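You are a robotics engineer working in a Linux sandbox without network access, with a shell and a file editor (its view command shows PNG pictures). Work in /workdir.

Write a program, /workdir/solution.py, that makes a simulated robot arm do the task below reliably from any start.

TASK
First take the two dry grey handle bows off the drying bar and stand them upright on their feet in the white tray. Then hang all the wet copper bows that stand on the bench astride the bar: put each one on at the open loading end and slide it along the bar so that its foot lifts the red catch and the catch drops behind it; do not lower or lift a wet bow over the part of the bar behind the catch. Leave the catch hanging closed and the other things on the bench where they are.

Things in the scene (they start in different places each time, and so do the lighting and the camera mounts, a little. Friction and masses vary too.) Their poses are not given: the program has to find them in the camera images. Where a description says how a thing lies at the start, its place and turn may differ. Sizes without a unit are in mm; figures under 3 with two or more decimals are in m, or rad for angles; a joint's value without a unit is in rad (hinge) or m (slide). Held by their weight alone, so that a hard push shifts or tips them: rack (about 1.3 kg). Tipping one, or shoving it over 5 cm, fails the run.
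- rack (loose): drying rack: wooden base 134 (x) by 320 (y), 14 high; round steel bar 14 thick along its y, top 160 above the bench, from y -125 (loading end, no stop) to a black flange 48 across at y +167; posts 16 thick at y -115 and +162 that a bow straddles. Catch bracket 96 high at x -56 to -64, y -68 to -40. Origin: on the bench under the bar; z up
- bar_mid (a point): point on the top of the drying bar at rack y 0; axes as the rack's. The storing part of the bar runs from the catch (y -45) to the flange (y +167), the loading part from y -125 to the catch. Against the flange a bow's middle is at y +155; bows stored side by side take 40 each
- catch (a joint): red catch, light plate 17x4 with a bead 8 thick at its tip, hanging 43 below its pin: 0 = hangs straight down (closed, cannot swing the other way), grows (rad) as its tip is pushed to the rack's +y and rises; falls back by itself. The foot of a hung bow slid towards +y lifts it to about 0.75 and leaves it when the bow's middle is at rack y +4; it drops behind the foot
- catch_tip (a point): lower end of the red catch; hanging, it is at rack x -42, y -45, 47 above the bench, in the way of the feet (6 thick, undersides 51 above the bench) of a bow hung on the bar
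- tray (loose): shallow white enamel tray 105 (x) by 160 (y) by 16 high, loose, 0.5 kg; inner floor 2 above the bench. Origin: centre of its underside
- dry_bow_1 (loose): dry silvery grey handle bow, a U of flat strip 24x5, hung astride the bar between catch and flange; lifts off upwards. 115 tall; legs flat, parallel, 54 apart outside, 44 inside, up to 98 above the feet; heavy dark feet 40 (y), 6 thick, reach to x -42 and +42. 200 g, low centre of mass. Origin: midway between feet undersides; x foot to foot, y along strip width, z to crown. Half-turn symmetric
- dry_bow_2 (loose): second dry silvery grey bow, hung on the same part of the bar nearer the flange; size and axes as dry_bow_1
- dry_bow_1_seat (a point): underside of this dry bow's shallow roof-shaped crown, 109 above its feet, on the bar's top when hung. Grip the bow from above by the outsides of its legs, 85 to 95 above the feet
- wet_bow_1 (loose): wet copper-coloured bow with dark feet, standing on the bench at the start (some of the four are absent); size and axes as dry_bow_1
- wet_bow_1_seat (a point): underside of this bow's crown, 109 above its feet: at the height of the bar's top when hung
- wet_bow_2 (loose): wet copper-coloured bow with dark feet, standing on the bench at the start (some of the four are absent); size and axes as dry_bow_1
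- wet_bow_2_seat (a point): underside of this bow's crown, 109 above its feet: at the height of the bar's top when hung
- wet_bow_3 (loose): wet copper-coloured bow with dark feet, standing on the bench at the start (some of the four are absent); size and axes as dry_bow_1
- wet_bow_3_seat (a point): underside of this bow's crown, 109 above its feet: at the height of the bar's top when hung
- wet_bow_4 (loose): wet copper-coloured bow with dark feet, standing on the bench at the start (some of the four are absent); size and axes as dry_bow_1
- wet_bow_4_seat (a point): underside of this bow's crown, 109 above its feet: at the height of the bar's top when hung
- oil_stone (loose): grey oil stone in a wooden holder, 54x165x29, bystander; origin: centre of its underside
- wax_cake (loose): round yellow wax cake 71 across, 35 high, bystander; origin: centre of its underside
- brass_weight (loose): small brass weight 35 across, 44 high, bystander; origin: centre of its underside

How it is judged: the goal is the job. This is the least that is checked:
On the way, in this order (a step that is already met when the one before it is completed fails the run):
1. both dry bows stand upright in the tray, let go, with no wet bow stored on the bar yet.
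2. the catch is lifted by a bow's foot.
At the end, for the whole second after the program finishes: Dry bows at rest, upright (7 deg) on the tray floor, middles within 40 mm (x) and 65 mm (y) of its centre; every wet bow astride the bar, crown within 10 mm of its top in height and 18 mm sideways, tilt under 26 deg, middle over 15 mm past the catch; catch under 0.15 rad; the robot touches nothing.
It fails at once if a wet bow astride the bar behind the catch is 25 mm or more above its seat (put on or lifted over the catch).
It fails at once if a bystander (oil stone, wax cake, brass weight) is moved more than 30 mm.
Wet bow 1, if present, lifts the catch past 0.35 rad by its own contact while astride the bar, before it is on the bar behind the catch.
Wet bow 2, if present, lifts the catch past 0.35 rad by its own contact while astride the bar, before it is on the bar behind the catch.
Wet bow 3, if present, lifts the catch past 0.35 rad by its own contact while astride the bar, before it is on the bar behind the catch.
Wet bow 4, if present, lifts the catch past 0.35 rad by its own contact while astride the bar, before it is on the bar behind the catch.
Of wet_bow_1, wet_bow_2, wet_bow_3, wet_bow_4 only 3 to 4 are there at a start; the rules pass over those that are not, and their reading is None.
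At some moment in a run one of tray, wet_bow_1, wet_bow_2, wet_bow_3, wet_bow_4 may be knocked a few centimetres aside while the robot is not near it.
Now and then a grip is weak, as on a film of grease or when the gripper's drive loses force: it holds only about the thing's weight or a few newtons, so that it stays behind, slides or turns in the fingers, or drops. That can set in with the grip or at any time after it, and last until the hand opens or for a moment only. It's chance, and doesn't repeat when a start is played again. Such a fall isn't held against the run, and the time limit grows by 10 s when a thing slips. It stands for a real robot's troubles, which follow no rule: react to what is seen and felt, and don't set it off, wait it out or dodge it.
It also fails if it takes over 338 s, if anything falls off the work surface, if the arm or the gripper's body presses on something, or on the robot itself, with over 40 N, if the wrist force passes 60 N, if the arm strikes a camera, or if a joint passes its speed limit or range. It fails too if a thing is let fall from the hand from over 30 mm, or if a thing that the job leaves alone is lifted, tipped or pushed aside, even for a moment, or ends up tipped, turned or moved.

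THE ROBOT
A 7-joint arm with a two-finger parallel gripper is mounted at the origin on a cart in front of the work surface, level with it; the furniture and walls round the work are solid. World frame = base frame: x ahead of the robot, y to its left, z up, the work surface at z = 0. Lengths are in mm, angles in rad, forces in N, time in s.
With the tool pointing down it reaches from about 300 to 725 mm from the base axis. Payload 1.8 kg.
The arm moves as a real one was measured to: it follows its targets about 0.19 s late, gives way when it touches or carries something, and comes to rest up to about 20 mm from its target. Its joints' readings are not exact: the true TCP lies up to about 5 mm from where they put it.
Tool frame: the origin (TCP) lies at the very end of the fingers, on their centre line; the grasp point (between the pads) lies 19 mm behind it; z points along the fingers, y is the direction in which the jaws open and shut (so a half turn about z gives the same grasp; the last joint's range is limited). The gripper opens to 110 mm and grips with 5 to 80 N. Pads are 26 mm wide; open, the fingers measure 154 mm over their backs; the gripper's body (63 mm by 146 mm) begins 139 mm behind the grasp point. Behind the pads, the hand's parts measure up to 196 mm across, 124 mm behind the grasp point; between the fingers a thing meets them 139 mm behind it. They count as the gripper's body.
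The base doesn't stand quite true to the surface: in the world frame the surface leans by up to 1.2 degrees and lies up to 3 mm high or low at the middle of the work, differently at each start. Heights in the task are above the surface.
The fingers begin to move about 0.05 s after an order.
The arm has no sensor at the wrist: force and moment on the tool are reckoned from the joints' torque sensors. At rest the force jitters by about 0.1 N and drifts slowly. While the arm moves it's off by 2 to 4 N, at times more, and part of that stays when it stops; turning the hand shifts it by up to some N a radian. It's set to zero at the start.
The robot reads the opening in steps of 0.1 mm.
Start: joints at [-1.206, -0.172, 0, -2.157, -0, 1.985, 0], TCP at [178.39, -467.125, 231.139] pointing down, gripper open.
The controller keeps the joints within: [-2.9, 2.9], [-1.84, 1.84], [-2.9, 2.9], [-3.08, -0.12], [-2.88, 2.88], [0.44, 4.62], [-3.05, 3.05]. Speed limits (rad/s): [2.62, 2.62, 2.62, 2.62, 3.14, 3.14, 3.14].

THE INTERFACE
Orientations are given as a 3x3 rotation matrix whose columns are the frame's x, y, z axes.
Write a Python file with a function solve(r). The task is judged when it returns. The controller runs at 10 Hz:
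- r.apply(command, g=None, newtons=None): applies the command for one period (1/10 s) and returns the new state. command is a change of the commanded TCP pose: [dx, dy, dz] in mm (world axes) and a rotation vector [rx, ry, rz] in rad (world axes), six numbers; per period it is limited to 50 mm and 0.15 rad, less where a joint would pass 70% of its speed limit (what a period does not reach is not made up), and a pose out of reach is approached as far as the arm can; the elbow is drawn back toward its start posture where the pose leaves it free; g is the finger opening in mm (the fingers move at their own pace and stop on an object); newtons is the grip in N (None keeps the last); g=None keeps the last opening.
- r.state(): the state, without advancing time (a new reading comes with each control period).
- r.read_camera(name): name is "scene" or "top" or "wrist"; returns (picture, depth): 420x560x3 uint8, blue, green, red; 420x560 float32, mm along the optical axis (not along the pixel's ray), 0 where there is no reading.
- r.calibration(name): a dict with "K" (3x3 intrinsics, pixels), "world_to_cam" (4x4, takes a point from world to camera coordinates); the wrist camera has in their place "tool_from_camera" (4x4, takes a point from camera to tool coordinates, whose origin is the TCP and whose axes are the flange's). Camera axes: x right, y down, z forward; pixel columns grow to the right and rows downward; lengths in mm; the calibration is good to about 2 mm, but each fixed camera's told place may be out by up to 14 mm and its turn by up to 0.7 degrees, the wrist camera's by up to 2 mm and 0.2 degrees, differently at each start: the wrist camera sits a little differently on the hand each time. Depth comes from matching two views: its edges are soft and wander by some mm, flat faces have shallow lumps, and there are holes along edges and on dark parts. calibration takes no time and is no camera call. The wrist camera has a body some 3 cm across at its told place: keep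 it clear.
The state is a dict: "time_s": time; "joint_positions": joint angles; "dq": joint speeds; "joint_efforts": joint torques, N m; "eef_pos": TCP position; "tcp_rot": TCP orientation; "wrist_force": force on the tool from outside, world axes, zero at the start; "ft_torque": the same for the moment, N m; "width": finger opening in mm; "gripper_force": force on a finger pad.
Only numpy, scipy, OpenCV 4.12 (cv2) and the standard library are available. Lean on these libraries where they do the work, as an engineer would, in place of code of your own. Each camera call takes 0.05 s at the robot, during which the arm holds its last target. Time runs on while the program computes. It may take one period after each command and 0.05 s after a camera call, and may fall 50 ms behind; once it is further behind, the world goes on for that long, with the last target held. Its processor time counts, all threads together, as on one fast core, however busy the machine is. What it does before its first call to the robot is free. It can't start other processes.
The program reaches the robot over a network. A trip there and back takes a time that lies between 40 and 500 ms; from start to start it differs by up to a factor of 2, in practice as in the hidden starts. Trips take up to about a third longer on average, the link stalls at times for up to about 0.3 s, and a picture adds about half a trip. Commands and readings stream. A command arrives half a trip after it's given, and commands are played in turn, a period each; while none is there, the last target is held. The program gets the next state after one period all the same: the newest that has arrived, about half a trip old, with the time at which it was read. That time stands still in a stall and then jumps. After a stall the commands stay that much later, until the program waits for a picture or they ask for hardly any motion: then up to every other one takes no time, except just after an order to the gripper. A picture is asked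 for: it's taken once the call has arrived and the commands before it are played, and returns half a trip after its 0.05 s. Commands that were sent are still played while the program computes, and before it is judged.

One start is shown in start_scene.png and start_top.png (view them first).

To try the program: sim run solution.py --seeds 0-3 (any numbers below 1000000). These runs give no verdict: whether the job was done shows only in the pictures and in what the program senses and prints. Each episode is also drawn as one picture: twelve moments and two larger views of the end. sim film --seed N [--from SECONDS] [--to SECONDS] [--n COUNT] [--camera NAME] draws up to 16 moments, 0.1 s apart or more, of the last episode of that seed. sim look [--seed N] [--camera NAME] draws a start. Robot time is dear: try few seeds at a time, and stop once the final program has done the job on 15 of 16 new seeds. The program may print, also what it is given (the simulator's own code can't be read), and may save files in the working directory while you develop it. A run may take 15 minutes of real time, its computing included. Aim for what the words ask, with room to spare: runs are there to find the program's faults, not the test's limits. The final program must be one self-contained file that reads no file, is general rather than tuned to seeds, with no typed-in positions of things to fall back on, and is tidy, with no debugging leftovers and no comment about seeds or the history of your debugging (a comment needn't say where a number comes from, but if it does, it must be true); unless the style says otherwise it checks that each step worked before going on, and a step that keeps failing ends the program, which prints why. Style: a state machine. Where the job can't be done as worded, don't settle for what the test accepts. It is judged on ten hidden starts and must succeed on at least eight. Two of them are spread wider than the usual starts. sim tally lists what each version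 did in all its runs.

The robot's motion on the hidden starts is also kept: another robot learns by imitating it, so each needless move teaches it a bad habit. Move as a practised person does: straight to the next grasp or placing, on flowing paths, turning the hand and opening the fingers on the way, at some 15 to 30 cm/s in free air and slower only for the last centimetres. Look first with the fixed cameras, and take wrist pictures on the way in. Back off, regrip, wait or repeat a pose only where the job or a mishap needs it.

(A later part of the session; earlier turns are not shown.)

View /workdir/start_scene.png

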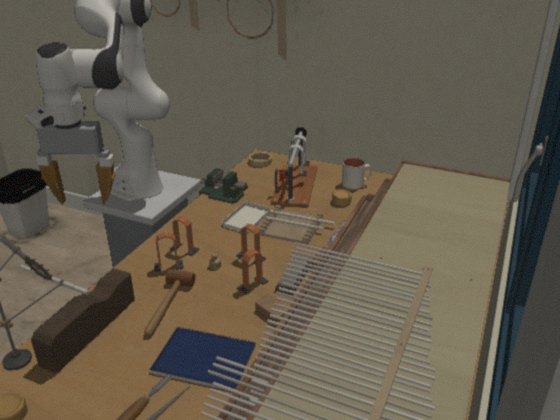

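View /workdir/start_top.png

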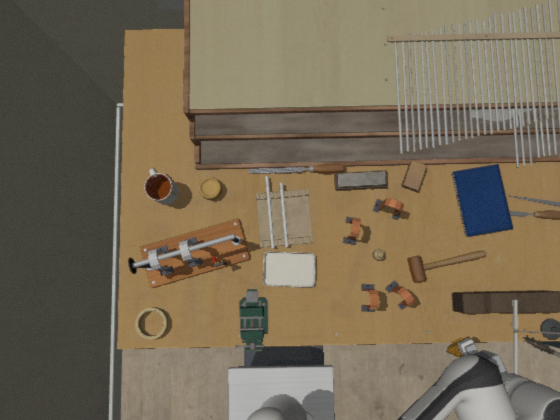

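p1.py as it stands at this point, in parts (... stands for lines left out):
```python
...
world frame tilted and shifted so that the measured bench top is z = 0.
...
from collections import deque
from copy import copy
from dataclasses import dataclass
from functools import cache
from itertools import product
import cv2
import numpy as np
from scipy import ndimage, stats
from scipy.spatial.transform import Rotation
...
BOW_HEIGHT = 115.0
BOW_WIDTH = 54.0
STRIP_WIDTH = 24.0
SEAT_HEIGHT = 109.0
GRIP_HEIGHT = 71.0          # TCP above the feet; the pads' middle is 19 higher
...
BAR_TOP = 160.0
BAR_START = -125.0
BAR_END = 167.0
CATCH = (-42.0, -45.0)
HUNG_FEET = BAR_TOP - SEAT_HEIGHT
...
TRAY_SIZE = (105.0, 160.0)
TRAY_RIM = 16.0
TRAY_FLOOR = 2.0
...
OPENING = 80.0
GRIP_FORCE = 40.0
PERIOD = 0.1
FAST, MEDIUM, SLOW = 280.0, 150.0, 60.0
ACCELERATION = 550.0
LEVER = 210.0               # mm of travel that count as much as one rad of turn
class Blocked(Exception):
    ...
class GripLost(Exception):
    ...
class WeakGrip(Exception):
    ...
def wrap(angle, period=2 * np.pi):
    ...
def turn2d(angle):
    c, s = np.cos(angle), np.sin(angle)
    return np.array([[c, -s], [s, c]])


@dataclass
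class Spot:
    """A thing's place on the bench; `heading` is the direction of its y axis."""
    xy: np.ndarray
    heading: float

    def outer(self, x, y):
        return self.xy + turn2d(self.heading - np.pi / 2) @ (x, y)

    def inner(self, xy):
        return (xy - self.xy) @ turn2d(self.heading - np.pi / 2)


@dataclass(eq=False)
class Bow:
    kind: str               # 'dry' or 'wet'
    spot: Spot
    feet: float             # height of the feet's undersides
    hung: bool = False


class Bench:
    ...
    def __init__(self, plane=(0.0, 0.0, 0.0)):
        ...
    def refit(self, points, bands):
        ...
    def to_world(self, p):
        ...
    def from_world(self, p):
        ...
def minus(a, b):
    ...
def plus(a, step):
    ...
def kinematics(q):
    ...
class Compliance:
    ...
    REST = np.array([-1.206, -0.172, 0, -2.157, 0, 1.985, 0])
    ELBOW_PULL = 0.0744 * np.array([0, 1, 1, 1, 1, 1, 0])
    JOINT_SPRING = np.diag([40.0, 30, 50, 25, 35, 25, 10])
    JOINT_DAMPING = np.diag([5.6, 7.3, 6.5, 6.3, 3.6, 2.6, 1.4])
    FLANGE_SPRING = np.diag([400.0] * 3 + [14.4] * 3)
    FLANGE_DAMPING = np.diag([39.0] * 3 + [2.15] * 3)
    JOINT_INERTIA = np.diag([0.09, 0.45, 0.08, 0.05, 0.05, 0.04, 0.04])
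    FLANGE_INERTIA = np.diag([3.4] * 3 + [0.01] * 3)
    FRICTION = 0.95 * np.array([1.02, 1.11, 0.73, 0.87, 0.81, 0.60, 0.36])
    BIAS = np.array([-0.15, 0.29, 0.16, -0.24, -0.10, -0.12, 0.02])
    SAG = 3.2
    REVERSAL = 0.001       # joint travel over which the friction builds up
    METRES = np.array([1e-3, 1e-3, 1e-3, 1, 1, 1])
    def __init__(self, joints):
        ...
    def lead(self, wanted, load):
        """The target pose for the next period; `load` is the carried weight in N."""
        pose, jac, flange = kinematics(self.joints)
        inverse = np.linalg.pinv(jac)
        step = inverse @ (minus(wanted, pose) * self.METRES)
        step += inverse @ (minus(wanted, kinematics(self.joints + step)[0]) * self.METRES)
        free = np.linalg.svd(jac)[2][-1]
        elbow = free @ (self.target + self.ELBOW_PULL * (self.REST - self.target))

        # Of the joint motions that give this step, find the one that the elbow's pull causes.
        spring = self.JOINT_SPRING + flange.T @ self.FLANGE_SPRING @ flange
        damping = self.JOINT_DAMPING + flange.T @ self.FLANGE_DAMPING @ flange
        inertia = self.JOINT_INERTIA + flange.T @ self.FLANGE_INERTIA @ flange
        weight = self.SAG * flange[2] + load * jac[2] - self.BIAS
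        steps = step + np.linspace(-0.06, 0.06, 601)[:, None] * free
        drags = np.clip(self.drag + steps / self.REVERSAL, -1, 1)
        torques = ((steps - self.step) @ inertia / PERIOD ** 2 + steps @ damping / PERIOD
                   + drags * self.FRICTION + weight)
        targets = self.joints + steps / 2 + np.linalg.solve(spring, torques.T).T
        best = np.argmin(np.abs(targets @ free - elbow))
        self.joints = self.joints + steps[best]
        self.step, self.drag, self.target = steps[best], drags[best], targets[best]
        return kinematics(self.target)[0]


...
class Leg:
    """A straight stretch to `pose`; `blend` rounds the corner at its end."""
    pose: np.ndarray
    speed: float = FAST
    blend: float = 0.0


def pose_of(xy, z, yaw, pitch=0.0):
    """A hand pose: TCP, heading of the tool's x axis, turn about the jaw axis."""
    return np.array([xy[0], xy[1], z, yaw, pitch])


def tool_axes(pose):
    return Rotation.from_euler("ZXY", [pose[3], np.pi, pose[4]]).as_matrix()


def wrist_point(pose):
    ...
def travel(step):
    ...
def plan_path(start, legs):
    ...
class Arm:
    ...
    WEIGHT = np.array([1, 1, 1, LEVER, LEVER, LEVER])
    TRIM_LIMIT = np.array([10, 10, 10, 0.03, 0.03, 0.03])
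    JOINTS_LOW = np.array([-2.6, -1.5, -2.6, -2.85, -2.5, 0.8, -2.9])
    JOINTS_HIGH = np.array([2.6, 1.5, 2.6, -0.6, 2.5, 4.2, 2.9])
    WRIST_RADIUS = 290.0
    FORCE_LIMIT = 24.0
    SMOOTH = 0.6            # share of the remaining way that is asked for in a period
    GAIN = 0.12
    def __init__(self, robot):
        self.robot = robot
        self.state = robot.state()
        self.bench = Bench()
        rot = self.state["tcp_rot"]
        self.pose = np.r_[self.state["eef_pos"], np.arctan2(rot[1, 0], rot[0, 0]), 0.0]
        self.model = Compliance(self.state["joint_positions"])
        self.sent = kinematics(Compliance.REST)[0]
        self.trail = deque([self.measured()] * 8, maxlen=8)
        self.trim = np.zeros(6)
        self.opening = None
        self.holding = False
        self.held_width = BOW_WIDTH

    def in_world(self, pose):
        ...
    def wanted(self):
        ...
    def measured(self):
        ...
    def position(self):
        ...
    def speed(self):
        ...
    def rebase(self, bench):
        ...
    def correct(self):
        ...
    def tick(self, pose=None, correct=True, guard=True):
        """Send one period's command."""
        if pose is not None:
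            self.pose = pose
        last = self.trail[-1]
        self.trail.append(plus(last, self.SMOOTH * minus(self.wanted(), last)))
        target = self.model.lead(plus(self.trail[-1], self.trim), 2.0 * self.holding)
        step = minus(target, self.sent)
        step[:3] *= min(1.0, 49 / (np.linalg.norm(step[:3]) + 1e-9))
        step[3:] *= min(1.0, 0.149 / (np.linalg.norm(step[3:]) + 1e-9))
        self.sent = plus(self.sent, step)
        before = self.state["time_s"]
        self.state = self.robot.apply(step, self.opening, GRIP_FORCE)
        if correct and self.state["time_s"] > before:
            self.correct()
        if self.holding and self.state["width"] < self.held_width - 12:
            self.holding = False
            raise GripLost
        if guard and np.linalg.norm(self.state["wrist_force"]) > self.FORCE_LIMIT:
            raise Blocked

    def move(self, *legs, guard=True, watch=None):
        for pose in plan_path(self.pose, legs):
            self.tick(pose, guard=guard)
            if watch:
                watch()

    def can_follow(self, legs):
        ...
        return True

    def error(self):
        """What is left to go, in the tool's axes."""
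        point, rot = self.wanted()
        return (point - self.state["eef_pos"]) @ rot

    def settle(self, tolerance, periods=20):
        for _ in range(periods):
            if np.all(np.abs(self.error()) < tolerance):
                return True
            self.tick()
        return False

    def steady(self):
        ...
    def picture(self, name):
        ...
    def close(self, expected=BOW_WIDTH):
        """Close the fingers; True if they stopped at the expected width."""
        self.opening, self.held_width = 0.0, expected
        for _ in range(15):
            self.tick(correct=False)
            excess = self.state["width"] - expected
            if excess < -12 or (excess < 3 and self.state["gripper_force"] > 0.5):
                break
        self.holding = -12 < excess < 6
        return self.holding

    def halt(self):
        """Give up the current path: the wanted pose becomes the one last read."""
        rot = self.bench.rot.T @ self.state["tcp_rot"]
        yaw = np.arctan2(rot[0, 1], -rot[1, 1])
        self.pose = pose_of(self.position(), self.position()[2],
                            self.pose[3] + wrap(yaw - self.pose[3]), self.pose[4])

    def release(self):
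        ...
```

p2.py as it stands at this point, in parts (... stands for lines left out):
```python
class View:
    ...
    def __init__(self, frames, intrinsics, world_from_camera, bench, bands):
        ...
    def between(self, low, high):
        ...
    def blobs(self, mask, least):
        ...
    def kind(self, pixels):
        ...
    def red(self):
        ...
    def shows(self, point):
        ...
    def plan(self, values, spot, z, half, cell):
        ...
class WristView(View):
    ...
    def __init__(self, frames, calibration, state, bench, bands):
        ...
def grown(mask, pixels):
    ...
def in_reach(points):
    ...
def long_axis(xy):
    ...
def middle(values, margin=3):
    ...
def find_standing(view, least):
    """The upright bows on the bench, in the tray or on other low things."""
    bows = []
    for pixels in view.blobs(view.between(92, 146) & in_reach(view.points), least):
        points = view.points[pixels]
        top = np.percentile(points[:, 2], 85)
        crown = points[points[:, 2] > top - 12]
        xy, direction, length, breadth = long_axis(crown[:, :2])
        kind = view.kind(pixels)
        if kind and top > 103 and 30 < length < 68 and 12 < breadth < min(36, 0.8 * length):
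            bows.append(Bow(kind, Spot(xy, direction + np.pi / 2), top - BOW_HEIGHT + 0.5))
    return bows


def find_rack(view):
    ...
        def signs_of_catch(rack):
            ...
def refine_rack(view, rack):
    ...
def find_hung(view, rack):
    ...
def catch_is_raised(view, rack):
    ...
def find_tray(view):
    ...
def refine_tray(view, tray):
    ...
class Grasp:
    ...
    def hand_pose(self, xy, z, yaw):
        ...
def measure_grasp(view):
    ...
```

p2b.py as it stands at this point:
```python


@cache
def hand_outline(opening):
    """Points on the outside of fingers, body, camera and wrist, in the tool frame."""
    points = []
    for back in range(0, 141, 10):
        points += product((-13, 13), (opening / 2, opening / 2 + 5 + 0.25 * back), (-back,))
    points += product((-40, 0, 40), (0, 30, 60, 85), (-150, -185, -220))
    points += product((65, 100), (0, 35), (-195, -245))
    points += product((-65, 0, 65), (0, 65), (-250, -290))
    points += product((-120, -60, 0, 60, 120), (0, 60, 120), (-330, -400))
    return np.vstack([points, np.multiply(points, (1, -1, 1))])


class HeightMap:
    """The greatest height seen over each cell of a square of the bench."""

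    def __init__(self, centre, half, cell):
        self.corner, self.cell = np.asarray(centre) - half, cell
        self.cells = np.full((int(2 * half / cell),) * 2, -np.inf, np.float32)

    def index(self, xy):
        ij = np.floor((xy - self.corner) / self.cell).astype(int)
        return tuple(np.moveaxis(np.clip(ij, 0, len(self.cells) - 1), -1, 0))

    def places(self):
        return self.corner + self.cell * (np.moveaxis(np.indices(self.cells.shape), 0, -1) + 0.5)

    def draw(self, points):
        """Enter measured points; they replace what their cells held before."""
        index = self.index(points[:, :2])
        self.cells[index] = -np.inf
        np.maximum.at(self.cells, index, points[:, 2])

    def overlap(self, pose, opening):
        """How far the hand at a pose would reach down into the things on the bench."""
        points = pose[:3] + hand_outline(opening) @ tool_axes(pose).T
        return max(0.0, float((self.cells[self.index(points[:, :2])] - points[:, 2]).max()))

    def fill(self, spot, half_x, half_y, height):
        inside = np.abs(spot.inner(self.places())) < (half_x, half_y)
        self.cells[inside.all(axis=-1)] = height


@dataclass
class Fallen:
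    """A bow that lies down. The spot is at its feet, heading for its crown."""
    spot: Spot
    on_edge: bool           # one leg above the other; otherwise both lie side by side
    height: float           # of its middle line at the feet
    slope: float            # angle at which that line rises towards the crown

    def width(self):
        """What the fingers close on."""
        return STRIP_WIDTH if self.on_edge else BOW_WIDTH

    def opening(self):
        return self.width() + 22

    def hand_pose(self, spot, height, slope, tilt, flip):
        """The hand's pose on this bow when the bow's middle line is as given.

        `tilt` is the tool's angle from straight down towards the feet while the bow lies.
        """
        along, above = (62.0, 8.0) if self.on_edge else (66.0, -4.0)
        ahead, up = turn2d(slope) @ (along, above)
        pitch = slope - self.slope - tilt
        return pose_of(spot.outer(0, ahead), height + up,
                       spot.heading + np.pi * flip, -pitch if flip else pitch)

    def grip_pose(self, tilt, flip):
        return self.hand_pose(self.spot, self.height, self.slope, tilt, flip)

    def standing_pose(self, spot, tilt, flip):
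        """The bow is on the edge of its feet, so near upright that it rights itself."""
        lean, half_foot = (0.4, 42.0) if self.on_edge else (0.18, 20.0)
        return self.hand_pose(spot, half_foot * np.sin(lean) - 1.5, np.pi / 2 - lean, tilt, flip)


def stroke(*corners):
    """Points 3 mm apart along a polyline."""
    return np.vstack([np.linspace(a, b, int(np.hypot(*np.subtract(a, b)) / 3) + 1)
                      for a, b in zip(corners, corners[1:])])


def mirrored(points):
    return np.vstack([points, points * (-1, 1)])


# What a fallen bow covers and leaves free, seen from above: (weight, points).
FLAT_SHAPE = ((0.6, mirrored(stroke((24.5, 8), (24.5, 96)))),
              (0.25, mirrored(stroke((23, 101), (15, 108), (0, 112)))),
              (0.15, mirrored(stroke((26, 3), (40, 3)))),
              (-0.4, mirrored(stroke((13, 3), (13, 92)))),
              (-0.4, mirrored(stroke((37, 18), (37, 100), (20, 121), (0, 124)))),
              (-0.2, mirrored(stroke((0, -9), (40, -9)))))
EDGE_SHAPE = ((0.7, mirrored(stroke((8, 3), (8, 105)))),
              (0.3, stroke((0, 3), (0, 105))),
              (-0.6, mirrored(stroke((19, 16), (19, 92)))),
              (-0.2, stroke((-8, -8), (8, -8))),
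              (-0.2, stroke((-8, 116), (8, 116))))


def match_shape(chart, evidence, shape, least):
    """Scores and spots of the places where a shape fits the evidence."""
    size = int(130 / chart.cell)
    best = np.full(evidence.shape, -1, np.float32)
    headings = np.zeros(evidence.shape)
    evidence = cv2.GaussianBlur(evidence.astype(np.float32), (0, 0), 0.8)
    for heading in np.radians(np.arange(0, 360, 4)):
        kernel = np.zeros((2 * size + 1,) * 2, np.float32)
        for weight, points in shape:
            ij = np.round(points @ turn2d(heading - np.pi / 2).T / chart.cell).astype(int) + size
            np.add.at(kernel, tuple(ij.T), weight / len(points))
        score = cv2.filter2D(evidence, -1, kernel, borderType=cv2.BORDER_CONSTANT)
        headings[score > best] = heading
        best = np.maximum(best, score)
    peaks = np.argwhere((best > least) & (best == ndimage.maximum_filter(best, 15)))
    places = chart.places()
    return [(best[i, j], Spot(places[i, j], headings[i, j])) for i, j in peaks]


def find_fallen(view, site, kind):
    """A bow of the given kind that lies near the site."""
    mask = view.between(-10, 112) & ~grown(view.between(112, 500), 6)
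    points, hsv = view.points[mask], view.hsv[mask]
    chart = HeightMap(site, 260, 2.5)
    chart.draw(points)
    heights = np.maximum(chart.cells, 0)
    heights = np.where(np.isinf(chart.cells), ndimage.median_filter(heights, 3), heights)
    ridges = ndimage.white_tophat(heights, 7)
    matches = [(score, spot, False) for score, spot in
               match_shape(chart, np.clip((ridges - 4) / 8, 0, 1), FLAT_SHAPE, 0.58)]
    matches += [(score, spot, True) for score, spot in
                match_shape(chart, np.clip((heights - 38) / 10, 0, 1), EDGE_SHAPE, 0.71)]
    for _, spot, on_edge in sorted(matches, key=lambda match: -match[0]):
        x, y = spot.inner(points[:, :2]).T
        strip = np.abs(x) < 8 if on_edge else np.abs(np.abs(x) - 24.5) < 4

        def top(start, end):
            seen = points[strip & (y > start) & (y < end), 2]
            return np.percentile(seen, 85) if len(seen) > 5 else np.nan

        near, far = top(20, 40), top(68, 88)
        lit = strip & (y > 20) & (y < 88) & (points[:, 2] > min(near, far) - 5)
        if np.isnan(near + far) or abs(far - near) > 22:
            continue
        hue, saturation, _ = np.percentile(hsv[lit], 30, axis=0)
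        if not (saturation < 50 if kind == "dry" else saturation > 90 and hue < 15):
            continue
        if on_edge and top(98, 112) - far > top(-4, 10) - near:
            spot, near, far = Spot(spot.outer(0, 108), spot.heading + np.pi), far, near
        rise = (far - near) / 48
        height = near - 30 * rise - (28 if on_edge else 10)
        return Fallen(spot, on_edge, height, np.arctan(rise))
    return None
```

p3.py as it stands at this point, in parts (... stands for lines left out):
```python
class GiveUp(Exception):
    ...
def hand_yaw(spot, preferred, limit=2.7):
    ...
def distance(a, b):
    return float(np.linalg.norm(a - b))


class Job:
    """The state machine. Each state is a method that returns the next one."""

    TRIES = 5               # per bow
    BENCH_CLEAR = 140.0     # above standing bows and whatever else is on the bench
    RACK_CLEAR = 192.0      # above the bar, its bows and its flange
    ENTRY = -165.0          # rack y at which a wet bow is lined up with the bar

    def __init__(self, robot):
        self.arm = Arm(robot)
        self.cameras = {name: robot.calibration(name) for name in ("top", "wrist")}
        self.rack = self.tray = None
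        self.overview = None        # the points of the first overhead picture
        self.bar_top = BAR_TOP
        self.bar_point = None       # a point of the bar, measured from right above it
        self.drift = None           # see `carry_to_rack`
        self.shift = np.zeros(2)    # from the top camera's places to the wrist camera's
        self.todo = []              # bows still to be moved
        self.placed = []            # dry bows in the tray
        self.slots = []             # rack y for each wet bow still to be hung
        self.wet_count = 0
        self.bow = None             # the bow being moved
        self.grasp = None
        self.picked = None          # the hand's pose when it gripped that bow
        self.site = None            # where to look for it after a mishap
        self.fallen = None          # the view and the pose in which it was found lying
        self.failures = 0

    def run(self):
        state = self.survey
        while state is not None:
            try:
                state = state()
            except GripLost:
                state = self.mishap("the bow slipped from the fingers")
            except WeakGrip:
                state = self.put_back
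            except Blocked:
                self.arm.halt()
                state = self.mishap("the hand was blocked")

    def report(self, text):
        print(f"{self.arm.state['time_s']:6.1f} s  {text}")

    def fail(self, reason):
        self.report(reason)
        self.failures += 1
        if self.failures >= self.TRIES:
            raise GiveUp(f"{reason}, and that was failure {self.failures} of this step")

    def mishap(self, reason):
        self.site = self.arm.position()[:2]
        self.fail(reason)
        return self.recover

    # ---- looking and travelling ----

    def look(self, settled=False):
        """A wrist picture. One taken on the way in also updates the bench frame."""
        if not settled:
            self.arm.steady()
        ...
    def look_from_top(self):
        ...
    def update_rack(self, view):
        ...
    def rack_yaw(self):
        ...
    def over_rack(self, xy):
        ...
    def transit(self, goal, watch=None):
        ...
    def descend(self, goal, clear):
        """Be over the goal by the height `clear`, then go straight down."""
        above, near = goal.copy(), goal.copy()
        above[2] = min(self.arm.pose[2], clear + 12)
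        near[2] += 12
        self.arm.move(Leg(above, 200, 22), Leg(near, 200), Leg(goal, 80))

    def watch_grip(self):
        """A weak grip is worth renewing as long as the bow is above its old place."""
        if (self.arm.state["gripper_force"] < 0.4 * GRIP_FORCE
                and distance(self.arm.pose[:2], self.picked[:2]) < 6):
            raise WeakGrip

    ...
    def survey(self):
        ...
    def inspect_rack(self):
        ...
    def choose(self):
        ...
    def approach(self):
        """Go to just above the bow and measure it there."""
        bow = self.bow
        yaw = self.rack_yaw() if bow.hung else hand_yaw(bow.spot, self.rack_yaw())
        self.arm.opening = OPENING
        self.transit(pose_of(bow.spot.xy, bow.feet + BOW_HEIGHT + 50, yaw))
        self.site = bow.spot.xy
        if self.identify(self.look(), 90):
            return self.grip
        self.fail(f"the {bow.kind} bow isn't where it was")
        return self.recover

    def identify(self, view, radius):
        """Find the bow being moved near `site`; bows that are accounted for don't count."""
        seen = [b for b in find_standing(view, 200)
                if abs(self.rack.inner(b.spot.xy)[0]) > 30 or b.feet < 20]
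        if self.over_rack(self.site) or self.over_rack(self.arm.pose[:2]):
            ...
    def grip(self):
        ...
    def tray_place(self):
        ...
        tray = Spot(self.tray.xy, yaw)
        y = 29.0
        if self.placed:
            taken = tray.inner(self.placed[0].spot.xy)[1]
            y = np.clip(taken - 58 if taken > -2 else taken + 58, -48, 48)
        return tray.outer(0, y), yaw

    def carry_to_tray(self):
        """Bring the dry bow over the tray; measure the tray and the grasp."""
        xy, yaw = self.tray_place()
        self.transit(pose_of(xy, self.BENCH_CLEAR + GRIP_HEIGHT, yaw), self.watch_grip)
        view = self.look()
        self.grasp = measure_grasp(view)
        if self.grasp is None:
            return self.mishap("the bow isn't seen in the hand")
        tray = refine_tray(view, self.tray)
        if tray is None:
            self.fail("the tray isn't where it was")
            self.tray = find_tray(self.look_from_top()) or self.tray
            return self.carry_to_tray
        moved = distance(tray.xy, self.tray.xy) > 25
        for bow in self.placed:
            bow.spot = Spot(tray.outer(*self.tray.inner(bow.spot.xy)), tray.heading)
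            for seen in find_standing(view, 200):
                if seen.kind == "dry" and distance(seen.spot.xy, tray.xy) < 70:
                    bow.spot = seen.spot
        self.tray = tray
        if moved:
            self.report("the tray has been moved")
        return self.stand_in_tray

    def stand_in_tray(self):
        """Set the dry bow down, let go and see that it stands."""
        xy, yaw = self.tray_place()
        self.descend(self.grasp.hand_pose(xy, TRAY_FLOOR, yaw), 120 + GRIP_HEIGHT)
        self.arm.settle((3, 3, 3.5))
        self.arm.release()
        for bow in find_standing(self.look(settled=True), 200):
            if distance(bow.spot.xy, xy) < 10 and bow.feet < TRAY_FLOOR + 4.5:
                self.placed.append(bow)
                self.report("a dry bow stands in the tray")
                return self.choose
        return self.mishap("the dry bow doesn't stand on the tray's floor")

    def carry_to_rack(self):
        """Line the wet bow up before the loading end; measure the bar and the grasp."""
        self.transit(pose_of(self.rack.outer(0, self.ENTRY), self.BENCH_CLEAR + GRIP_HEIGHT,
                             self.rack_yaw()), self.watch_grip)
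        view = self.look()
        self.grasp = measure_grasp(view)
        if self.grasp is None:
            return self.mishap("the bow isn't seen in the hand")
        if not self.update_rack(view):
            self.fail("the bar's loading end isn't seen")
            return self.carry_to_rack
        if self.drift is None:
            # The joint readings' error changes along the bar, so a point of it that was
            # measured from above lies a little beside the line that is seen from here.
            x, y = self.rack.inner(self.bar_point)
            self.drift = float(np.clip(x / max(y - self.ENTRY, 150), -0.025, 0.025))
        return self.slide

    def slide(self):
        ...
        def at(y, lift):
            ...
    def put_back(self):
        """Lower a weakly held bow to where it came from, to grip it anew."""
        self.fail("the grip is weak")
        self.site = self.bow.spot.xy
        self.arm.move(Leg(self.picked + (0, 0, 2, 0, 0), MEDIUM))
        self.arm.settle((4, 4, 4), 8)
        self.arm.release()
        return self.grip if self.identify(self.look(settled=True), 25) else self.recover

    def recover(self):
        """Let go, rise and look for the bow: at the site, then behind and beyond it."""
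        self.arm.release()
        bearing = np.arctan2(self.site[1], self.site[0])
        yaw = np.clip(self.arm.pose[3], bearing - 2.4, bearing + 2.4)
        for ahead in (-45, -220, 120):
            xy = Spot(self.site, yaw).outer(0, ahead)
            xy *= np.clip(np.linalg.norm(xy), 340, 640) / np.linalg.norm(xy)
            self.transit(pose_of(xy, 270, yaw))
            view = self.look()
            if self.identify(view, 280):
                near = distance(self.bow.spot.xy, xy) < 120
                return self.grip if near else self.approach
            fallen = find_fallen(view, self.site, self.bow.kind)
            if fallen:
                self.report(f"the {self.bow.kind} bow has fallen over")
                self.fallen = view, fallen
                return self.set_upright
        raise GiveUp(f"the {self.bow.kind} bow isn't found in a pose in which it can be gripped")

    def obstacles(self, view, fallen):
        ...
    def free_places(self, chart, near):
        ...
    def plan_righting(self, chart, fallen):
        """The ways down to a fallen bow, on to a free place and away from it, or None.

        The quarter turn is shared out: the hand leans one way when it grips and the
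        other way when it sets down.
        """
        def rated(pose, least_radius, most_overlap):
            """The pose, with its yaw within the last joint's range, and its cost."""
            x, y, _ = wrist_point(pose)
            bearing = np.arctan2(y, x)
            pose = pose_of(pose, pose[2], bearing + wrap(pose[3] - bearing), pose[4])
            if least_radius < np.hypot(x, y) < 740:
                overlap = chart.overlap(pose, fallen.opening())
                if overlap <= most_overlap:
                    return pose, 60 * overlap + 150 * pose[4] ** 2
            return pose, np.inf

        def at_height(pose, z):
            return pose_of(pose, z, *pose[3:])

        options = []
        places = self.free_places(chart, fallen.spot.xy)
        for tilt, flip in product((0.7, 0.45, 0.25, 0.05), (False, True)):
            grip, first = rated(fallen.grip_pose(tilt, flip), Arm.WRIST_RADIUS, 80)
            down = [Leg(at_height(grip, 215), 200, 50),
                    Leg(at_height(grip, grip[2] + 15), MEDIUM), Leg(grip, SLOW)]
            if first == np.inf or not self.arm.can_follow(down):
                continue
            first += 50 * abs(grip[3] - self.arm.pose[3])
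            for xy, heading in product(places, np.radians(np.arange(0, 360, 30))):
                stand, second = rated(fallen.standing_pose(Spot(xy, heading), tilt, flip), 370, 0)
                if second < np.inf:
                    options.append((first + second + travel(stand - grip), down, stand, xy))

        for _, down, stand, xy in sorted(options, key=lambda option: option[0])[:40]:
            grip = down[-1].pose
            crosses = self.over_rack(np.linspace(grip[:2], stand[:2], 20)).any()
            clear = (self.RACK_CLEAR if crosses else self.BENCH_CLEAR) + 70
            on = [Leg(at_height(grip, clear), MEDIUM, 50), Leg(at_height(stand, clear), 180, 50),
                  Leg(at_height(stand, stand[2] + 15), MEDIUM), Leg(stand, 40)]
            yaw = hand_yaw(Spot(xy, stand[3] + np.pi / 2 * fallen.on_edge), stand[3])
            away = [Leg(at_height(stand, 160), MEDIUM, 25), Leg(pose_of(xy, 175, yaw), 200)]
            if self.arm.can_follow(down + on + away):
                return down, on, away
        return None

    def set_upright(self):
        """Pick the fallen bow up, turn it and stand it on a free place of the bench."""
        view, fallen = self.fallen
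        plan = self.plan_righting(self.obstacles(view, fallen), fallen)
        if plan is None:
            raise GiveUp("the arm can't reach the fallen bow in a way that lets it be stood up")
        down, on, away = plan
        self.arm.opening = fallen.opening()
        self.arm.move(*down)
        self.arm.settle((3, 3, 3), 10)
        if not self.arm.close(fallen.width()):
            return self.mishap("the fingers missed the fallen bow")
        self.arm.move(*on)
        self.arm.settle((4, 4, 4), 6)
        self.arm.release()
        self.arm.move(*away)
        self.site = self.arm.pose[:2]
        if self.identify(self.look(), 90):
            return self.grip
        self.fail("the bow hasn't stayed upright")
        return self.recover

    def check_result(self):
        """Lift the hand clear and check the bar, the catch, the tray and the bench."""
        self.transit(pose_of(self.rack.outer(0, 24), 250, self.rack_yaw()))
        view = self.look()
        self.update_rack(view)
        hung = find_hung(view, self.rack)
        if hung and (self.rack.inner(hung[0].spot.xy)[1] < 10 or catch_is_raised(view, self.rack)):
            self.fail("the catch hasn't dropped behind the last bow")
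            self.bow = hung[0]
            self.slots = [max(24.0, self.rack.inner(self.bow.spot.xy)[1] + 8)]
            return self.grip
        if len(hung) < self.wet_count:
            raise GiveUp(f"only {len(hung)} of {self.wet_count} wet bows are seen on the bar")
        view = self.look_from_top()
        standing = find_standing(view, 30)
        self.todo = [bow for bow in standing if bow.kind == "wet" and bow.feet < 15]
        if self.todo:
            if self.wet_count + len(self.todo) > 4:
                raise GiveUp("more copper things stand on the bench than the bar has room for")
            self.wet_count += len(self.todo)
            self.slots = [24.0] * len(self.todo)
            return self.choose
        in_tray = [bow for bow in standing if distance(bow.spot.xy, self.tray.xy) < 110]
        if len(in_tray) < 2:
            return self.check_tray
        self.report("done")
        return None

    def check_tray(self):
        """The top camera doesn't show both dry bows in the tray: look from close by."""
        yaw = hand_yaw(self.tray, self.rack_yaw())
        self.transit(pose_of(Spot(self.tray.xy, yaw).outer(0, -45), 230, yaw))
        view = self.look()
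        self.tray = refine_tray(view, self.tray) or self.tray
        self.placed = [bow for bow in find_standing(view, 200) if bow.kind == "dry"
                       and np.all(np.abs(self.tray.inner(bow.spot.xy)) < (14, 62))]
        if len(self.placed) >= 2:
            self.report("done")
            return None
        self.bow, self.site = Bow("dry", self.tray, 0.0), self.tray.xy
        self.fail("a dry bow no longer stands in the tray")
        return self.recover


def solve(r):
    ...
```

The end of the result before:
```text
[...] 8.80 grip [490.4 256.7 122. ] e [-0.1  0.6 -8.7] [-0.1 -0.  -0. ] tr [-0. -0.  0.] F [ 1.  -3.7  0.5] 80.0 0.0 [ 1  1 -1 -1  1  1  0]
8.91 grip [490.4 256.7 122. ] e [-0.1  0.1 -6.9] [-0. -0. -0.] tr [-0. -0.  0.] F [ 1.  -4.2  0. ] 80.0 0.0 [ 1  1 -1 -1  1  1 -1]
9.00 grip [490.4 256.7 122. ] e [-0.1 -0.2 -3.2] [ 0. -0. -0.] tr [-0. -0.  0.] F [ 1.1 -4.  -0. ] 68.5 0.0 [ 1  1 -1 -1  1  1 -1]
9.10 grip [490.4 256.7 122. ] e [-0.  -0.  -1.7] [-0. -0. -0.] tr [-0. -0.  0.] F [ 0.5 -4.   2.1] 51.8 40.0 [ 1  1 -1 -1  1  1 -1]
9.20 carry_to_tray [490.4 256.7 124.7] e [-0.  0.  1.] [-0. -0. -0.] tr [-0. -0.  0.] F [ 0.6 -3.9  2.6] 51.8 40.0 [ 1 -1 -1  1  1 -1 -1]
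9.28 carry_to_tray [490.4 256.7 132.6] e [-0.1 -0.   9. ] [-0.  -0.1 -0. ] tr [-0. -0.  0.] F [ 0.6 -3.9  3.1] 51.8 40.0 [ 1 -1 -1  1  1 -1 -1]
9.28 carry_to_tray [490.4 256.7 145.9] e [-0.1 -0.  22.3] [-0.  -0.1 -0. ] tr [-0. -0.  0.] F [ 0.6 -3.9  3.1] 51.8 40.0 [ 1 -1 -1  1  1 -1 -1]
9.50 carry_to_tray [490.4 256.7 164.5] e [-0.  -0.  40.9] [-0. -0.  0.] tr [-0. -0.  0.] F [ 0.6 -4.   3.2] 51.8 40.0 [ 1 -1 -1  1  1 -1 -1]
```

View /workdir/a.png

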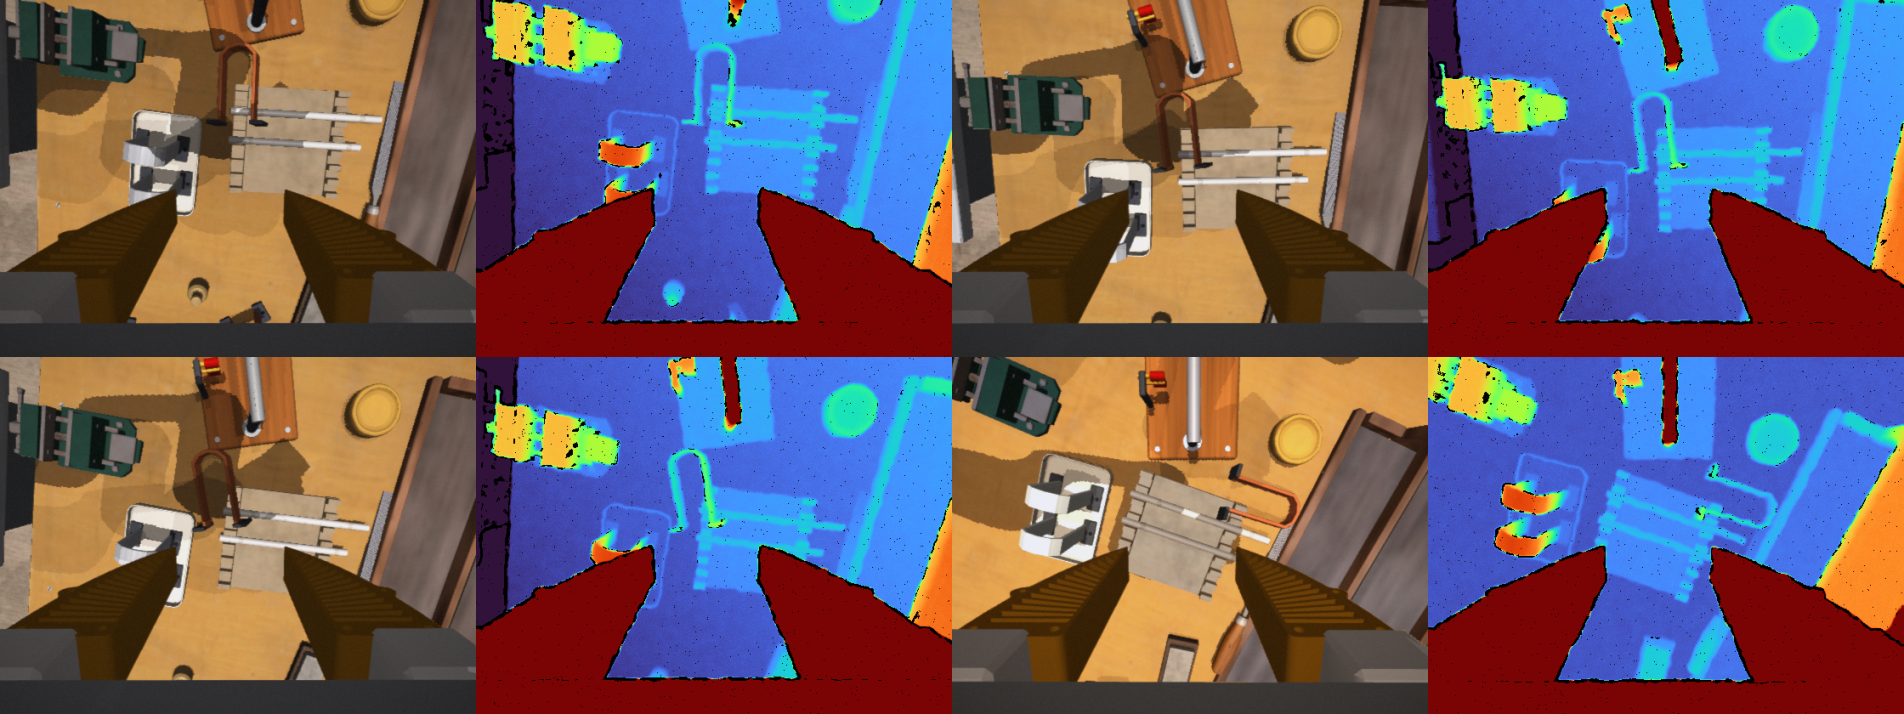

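```bash
cd /workdir; python3 - <<'E'
def rep(s,a,b):
    assert s.count(a)==1,a
    return s.replace(a,b)
s=open('p1.py').read()
s=rep(s,'''def pose_of(xy, z, yaw, pitch=0.0):
    """A hand pose: TCP, heading of the tool's x axis, turn about the jaw axis."""
    return np.array([xy[0], xy[1], z, yaw, pitch])
''','''def pose_of(xy, z, yaw, pitch=0.0, roll=0.0):
    """A hand pose: TCP, heading of the tool's x axis, turn about the jaw axis, its slant."""
    return np.array([xy[0], xy[1], z, yaw, pitch, roll])


def at_height(pose, z):
    return pose_of(pose, z, *pose[3:])
''')
s=rep(s,"[pose[3], np.pi, pose[4]]","[pose[3], np.pi + pose[5], pose[4]]")
s=rep(s,'''        rot = self.state["tcp_rot"]
        self.pose = np.r_[self.state["eef_pos"], np.arctan2(rot[1, 0], rot[0, 0]), 0.0]
''','''        point, rot = self.measured()
        self.pose = pose_of(point, point[2], np.arctan2(rot[1, 0], rot[0, 0]))
''')
s=rep(s,'''                            self.pose[3] + wrap(yaw - self.pose[3]), self.pose[4])
''','''                            self.pose[3] + wrap(yaw - self.pose[3]), *self.pose[4:])
        self.trim[:] = 0.0
        for _ in range(6):
            self.tick(correct=False, guard=False)
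''')
s=rep(s,'''        if self.holding and self.state["width"] < self.held_width - 12:
            self.holding = False
            raise GripLost
        if guard and np.linalg.norm(self.state["wrist_force"]) > self.FORCE_LIMIT:
            raise Blocked
''','''        if not guard:
            return
        if self.holding and self.state["width"] < self.held_width - 12:
            self.holding = False
            raise GripLost
        if np.linalg.norm(self.state["wrist_force"]) > self.FORCE_LIMIT:
            raise Blocked
''')
s=rep(s,"def move(self, *legs, guard=True, watch=None):","def move(self, *legs, watch=None):");s=rep(s,"self.tick(pose, guard=guard)","self.tick(pose)")
s=rep(s,"        self.holding = -12 < excess < 6\n","        self.closed_at = self.state[\"time_s\"]\n        self.holding = -12 < excess < 6\n")
s=rep(s,"        self.held_width = BOW_WIDTH\n","        self.held_width = BOW_WIDTH\n        self.closed_at = 0.0\n")
s=rep(s,"    def halt(self):",'''    def grip_is_weak(self):
        return (self.state["time_s"] > self.closed_at + 0.15
                and self.state["gripper_force"] < 0.4 * GRIP_FORCE)

    def halt(self):''')
s=rep(s,"        inverse = np.linalg.pinv(jac)\n","        inverse = jac.T @ np.linalg.inv(jac @ jac.T + 1e-4 * np.eye(6))\n")
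s=rep(s,"        free = np.linalg.svd","        step *= min(1.0, 0.18 / (np.abs(step).max() + 1e-9))\n        free = np.linalg.svd")
s=rep(s,"    hung: bool = False\n","    hung: bool = False\n    half_hidden: bool = False\n")
s=rep(s,'''            if np.all(np.abs(self.error()) < tolerance):
                return True
            self.tick()
        return False
''','''            if np.all(np.abs(self.error()) < tolerance):
                return
            self.tick()
''')
s=rep(s,"    def settle(self, tolerance, periods=20):\n",'    def settle(self, tolerance, periods=15):\n        """Wait, for a limited time, until the hand has arrived."""\n')
open('p1.py','w').write(s)

s=open('p2.py').read()
s=rep(s,'''    bows = []
    for pixels in view.blobs(view.between(92''','''    bows = []
    rim = grown(view.hand, 2)
    rim[[0, -1]] = rim[:, [0, -1]] = True
    for pixels in view.blobs(view.between(92''')
s=rep(s,"top - BOW_HEIGHT + 0.5))","top - BOW_HEIGHT + 0.5,\n                            half_hidden=rim[pixels].any()))")
open('p2.py','w').write(s)

s=open('p2b.py').read()
s=rep(s,"rises towards the crown\n","rises towards the crown\n    roll: float             # angle at which it falls towards its right\n")
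s=rep(s,"def hand_pose(self, spot, height, slope, tilt, flip):","def hand_pose(self, spot, height, slope, roll, tilt, flip):")
s=rep(s,'''        pitch = slope - self.slope - tilt
        return pose_of(spot.outer(0, ahead), height + up,
                       spot.heading + np.pi * flip, -pitch if flip else pitch)
''','''        sign = -1 if flip else 1
        return pose_of(spot.outer(0, ahead), height + up, spot.heading + np.pi * flip,
                       sign * (slope - self.slope - tilt), sign * roll)
''')
s=rep(s,"self.height, self.slope, tilt, flip)","self.height, self.slope, self.roll, tilt, flip)")
s=rep(s,'''        return self.hand_pose(spot, half_foot * np.sin(lean) - 1.5, np.pi / 2 - lean, tilt, flip)
''','''        return self.hand_pose(spot, half_foot * np.sin(lean) - 1.5, np.pi / 2 - lean, 0.0,
                              tilt, flip)

    def lying_pose(self, spot, tilt, flip):
        """The bow lies on the bench as it lies now, with its middle at the spot."""
        height, slope = (42.0, -0.15) if self.on_edge else (20.0, -0.07)
        return self.hand_pose(Spot(spot.outer(0, -55), spot.heading), height, slope, 0.0,
                              tilt, flip)
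''')
a=s.index("        x, y = spot.inner(points[:, :2]).T\n")
s=s[:a]+'''        x, y = spot.inner(points[:, :2]).T
        legs = [np.abs(x) < 8] if on_edge else [np.abs(x - side) < 4 for side in (-24.5, 24.5)]
        masks = [[leg & (y > start) & (y < end)
                  for start, end in ((-4, 10), (20, 40), (68, 88), (98, 112))] for leg in legs]
        tops = np.array([[np.percentile(points[mask, 2], 85) if mask.sum() > 5 else np.nan
                          for mask in row] for row in masks])
        first, near, far, last = tops.mean(axis=0)
        if np.isnan(near + far) or abs(far - near) > 22:
            continue
        lit = np.any([row[i] & (points[:, 2] > top[i] - 5)
                      for row, top in zip(masks, tops) for i in (1, 2)], axis=0)
        hue, saturation, _ = np.percentile(hsv[lit], 30, axis=0)
        if not (saturation < 50 if kind == "dry" else saturation > 90 and hue < 15):
            continue
        if on_edge and last - far > first - near:       # the foot sticks up at the other end
            spot, near, far = Spot(spot.outer(0, 108), spot.heading + np.pi), far, near
        rise = (far - near) / 48
        height = near - 30 * rise - (28 if on_edge else 10)
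        roll = np.arctan((tops[0, 1:3] - tops[-1, 1:3]).mean() / 49)
        return Fallen(spot, on_edge, height, np.arctan(rise), roll)
    return None
'''
open('p2b.py','w').write(s)

s=open('p3.py').read()
s=rep(s,'''                self.arm.halt()
                state = self.mishap("the hand was blocked")
''','''                state = self.blocked_in(state)
''')
s=rep(s,'''    # ---- looking and''','''    def blocked_in(self, state):
        """A bow that nothing supports is kept in the hand and brought in again."""
        self.arm.halt()
        if self.arm.holding and state != self.set_upright:
            x, y = self.rack.inner(self.arm.pose[:2])
            if self.bow.kind == "dry" or abs(x) > 20 or y < BAR_START + 20:
                self.fail("the bow was blocked")
                return self.carry_to_tray if self.bow.kind == "dry" else self.carry_to_rack
        return self.mishap("the hand was blocked")

    # ---- looking and''')
s=rep(s,'''        above, near = goal.copy(), goal.copy()
        above[2] = min(self.arm.pose[2], clear + 12)
        near[2] += 12
''','''        above, near = (at_height(goal, min(self.arm.pose[2], z + 12)) for z in (clear, goal[2]))
''')
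s=rep(s,'''        if (self.arm.state["gripper_force"] < 0.4 * GRIP_FORCE
                and distance(self.arm.pose[:2], self.picked[:2]) < 6):''','''        if self.arm.grip_is_weak() and distance(self.arm.pose[:2], self.picked[:2]) < 6:''')
s=rep(s,'''        if self.identify(self.look(), 90):
            return self.grip
        self.fail(f"the {bow.kind} bow isn't where it was")
        return self.recover
''','''        if not self.identify(self.look(), 90):
            self.fail(f"the {bow.kind} bow isn't where it was")
            return self.recover
        if self.bow.half_hidden:
            self.fail(f"the {bow.kind} bow has moved behind a finger")
            return self.approach
        return self.grip
''')
s=rep(s,'''        self.transit(pose_of(xy, self.BENCH_CLEAR + GRIP_HEIGHT, yaw), self.watch_grip)
        view = self.look()
        self.grasp = measure_grasp(view)
        if self.grasp is None:
            return self.mishap("the bow isn't seen in the hand")
        tray = refine_tray(view, self.tray)
        if tray is None:
            self.fail("the tray isn't where it was")
            self.tray = find_tray(self.look_from_top()) or self.tray
            return self.carry_to_tray
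        moved = distance(tray.xy, self.tray.xy) > 25
''','''        self.transit(pose_of(xy, self.BENCH_CLEAR + GRIP_HEIGHT, yaw), self.watch_grip)
        view = self.look()
        self.grasp, tray = measure_grasp(view), refine_tray(view, self.tray)
        if self.grasp is None or tray is None:
            self.fail("the tray isn't seen" if tray is None else "the bow isn't seen in the hand")
            return self.carry_to_tray
        moved = distance(tray.xy, self.tray.xy) > 20
''')
s=rep(s,'''        if moved:
            self.report("the tray has been moved")
''','''        if moved:
            self.fail("the tray has been moved")
            return self.carry_to_tray
''')
s=rep(s,'''        for bow in find_standing(self.look(settled=True), 200):
            if distance(bow.spot.xy, xy) < 10 and bow.feet < TRAY_FLOOR + 4.5:
                self.placed.append(bow)
                self.report("a dry bow stands in the tray")
                return self.choose
''','''        standing = self.standing_in_tray(self.look(settled=True))
        for bow in standing:
            if distance(bow.spot.xy, xy) < 10:
                self.placed.append(bow)
                self.report("a dry bow stands in the tray")
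                return self.choose if len(standing) >= len(self.placed) else self.check_tray
''')
s=rep(s,'''    def carry_to_tray(self):''','''    def standing_in_tray(self, view):
        return [bow for bow in find_standing(view, 200)
                if bow.kind == "dry" and bow.feet < TRAY_FLOOR + 4.5
                and np.all(np.abs(self.tray.inner(bow.spot.xy)) < (14, 62))]

    def carry_to_tray(self):''')
s=rep(s,'''        if self.grasp is None:
            return self.mishap("the bow isn't seen in the hand")
        if not''','''        if self.grasp is None:
            self.fail("the bow isn't seen in the hand")
            return self.carry_to_rack
        if not''')
s=rep(s,"Leg(self.picked + (0, 0, 2, 0, 0), MEDIUM)","Leg(at_height(self.picked, self.picked[2] + 2), MEDIUM)")
s=rep(s,"near = distance(self.bow.spot.xy, xy) < 120\n                return self.grip if near else self.approach","near = distance(self.bow.spot.xy, xy) < 120 and not self.bow.half_hidden\n                return self.grip if near else self.approach")
s=rep(s,'''        def at_height(pose, z):
            return pose_of(pose, z, *pose[3:])

''','')
s=rep(s,"bearing + wrap(pose[3] - bearing), pose[4])","bearing + wrap(pose[3] - bearing), *pose[4:])")
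s=rep(s,"(0.7, 0.45, 0.25, 0.05), (False","(0.7, 0.45, 0.25, 0.05, -0.3), (False")
s=rep(s,'''                stand, second = rated(fallen.standing_pose(Spot(xy, heading), tilt, flip), 370, 0)
                if second < np.inf:
                    options.append((first + second + travel(stand - grip), down, stand, xy))

        for _, down, stand, xy in sorted(options, key=lambda option: option[0])[:40]:
''','''                for pose_for, choices in zip((fallen.standing_pose, fallen.lying_pose), options):
                    stand, second = rated(pose_for(Spot(xy, heading), tilt, flip), 370, 0)
                    if second < np.inf:
                        choices.append((first + second + travel(stand - grip), down, stand, xy))

        upright, lying = (sorted(choices, key=lambda option: option[0]) for choices in options)
        lying = [option for option in lying if 400 < np.linalg.norm(option[3]) < 560]
        for _, down, stand, xy in upright[:25] + lying[:15]:
''')
s=rep(s,"        options = []\n","        options = [], []\n")
s=rep(s,"        other way when it sets down.\n","        other way when it sets down. Where the arm can't lean so, the bow is first laid\n        down in a better place.\n")
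s=rep(s,'''self.fail("the bow hasn't stayed upright")''','''self.fail("the bow isn't upright yet")''')
s=rep(s,'''        """The top camera doesn't show both dry bows in the tray: look from close by."""''','''        """The last picture didn't show both dry bows in the tray: look from above it."""''')
s=rep(s,'''        self.placed = [bow for bow in find_standing(view, 200) if bow.kind == "dry"
                       and np.all(np.abs(self.tray.inner(bow.spot.xy)) < (14, 62))]
        if len(self.placed) >= 2:
            self.report("done")
            return None
''','''        self.placed = self.standing_in_tray(view)
        if len(self.placed) >= 2:
            return self.choose if self.todo else self.finish
''')
s=rep(s,'''        if len(in_tray) < 2:
            return self.check_tray
        self.report("done")
        return None
''','''        return self.finish if len(in_tray) >= 2 else self.check_tray
''')
s=rep(s,'''        return self.recover


def solve''','''        return self.recover

    def finish(self):
        self.report(f"done: 2 dry bows stand in the tray, {self.wet_count} wet bows hang behind the catch")
        return None


def solve''')
s=s.replace("TRIES = 5 ","TRIES = 6 ")
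open('p3.py','w').write(s)
E
sh mk h1.py; sim run t.py --seeds 6-9 | grep -v grasp
```

```text
seed 6: ran (55.66 s, 2.91 s of it while the program computed)
  peaks (forces smoothed over 0.04 s; joint_speed as a share of its limit): {'wrist_N': 31.03, 'joint_speed': 0.36}
  printed:
       DROP dry [467.  35. 243.]
       8.8 s  the bow slipped from the fingers
      10.5 s  the dry bow has fallen over
      15.0 s  the hand was blocked
      17.3 s  the dry bow has fallen over
      20.4 s  the hand was blocked
      22.6 s  the dry bow has fallen over
      41.1 s  the tray has been moved
      44.7 s  a dry bow stands in the tray
       DROP dry [471.  90. 260.]
      51.7 s  the bow slipped from the fingers
      53.7 s  the dry bow has fallen over
      53.7 s  giving up: the arm can't reach the fallen bow in a way that lets it be stood up
    REC 12197
seed 7: ran (192.61 s, 6.73 s of it while the program computed)
  peaks (forces smoothed over 0.04 s; joint_speed as a share of its limit): {'wrist_N': 30.04, 'joint_speed': 0.47}
  printed:
       DROP dry [443.  26. 241.]
       9.7 s  the bow slipped from the fingers
      18.9 s  a dry bow stands in the tray
       DROP dry [432.   6. 237.]
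      27.2 s  the bow slipped from the fingers
      35.0 s  the dry bow has fallen over
      56.1 s  a dry bow stands in the tray
       DROP wet [543. -82. 211.]
      62.7 s  the bow slipped from the fingers
      65.3 s  the wet bow has fallen over
      70.2 s  the hand was blocked
      75.7 s  the wet bow isn't where it was
      77.9 s  the wet bow has fallen over
     102.0 s  a wet bow hangs behind the catch
       DROP wet [528.   8. 211.]
     111.1 s  the bow slipped from the fingers
     113.3 s  the wet bow has fallen over
     135.4 s  a wet bow hangs behind the catch
       DROP wet [ 571. -131.  211.]
     144.1 s  the bow slipped from the fingers
     155.4 s  a wet bow hangs behind the catch
       DROP wet [531.  33. 211.]
     164.8 s  the bow slipped from the fingers
     166.8 s  the wet bow has fallen over
     188.7 s  a wet bow hangs behind the catch
     191.0 s  done: 2 dry bows stand in the tray, 4 wet bows hang behind the catch
    REC 67125
seed 8: ran (17.72 s, 1.45 s of it while the program computed)
  peaks (forces smoothed over 0.04 s; joint_speed as a share of its limit): {'wrist_N': 4.31, 'joint_speed': 0.26}
  printed:
       DROP dry [461.  35. 236.]
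       8.8 s  the bow slipped from the fingers
      15.8 s  giving up: the dry bow isn't found in a pose in which it can be gripped
    REC 88702
seed 9: ran (52.0 s, 1.21 s of it while the program computed)
  peaks (forces smoothed over 0.04 s; joint_speed as a share of its limit): {'wrist_N': 8.01, 'joint_speed': 0.37}
  printed:
       7.2 s  the grip is weak
       DROP dry [442.   4. 220.]
      11.7 s  the bow slipped from the fingers
      20.6 s  a dry bow stands in the tray
       DROP dry [458.  56. 236.]
      28.2 s  the bow slipped from the fingers
      37.1 s  a dry bow stands in the tray
       DROP wet [544.   2. 211.]
      45.5 s  the bow slipped from the fingers
      50.0 s  the wet bow has fallen over
      50.0 s  giving up: the arm can't reach the fallen bow in a way that lets it be stood up
    REC 94061
seed 6 drawn, picture: /workdir/pics/film_37_6.png
seed 7 drawn, picture: /workdir/pics/film_37_7.png
seed 8 drawn, picture: /workdir/pics/film_37_8.png
seed 9 drawn, picture: /workdir/pics/film_37_9.png
4 run
```

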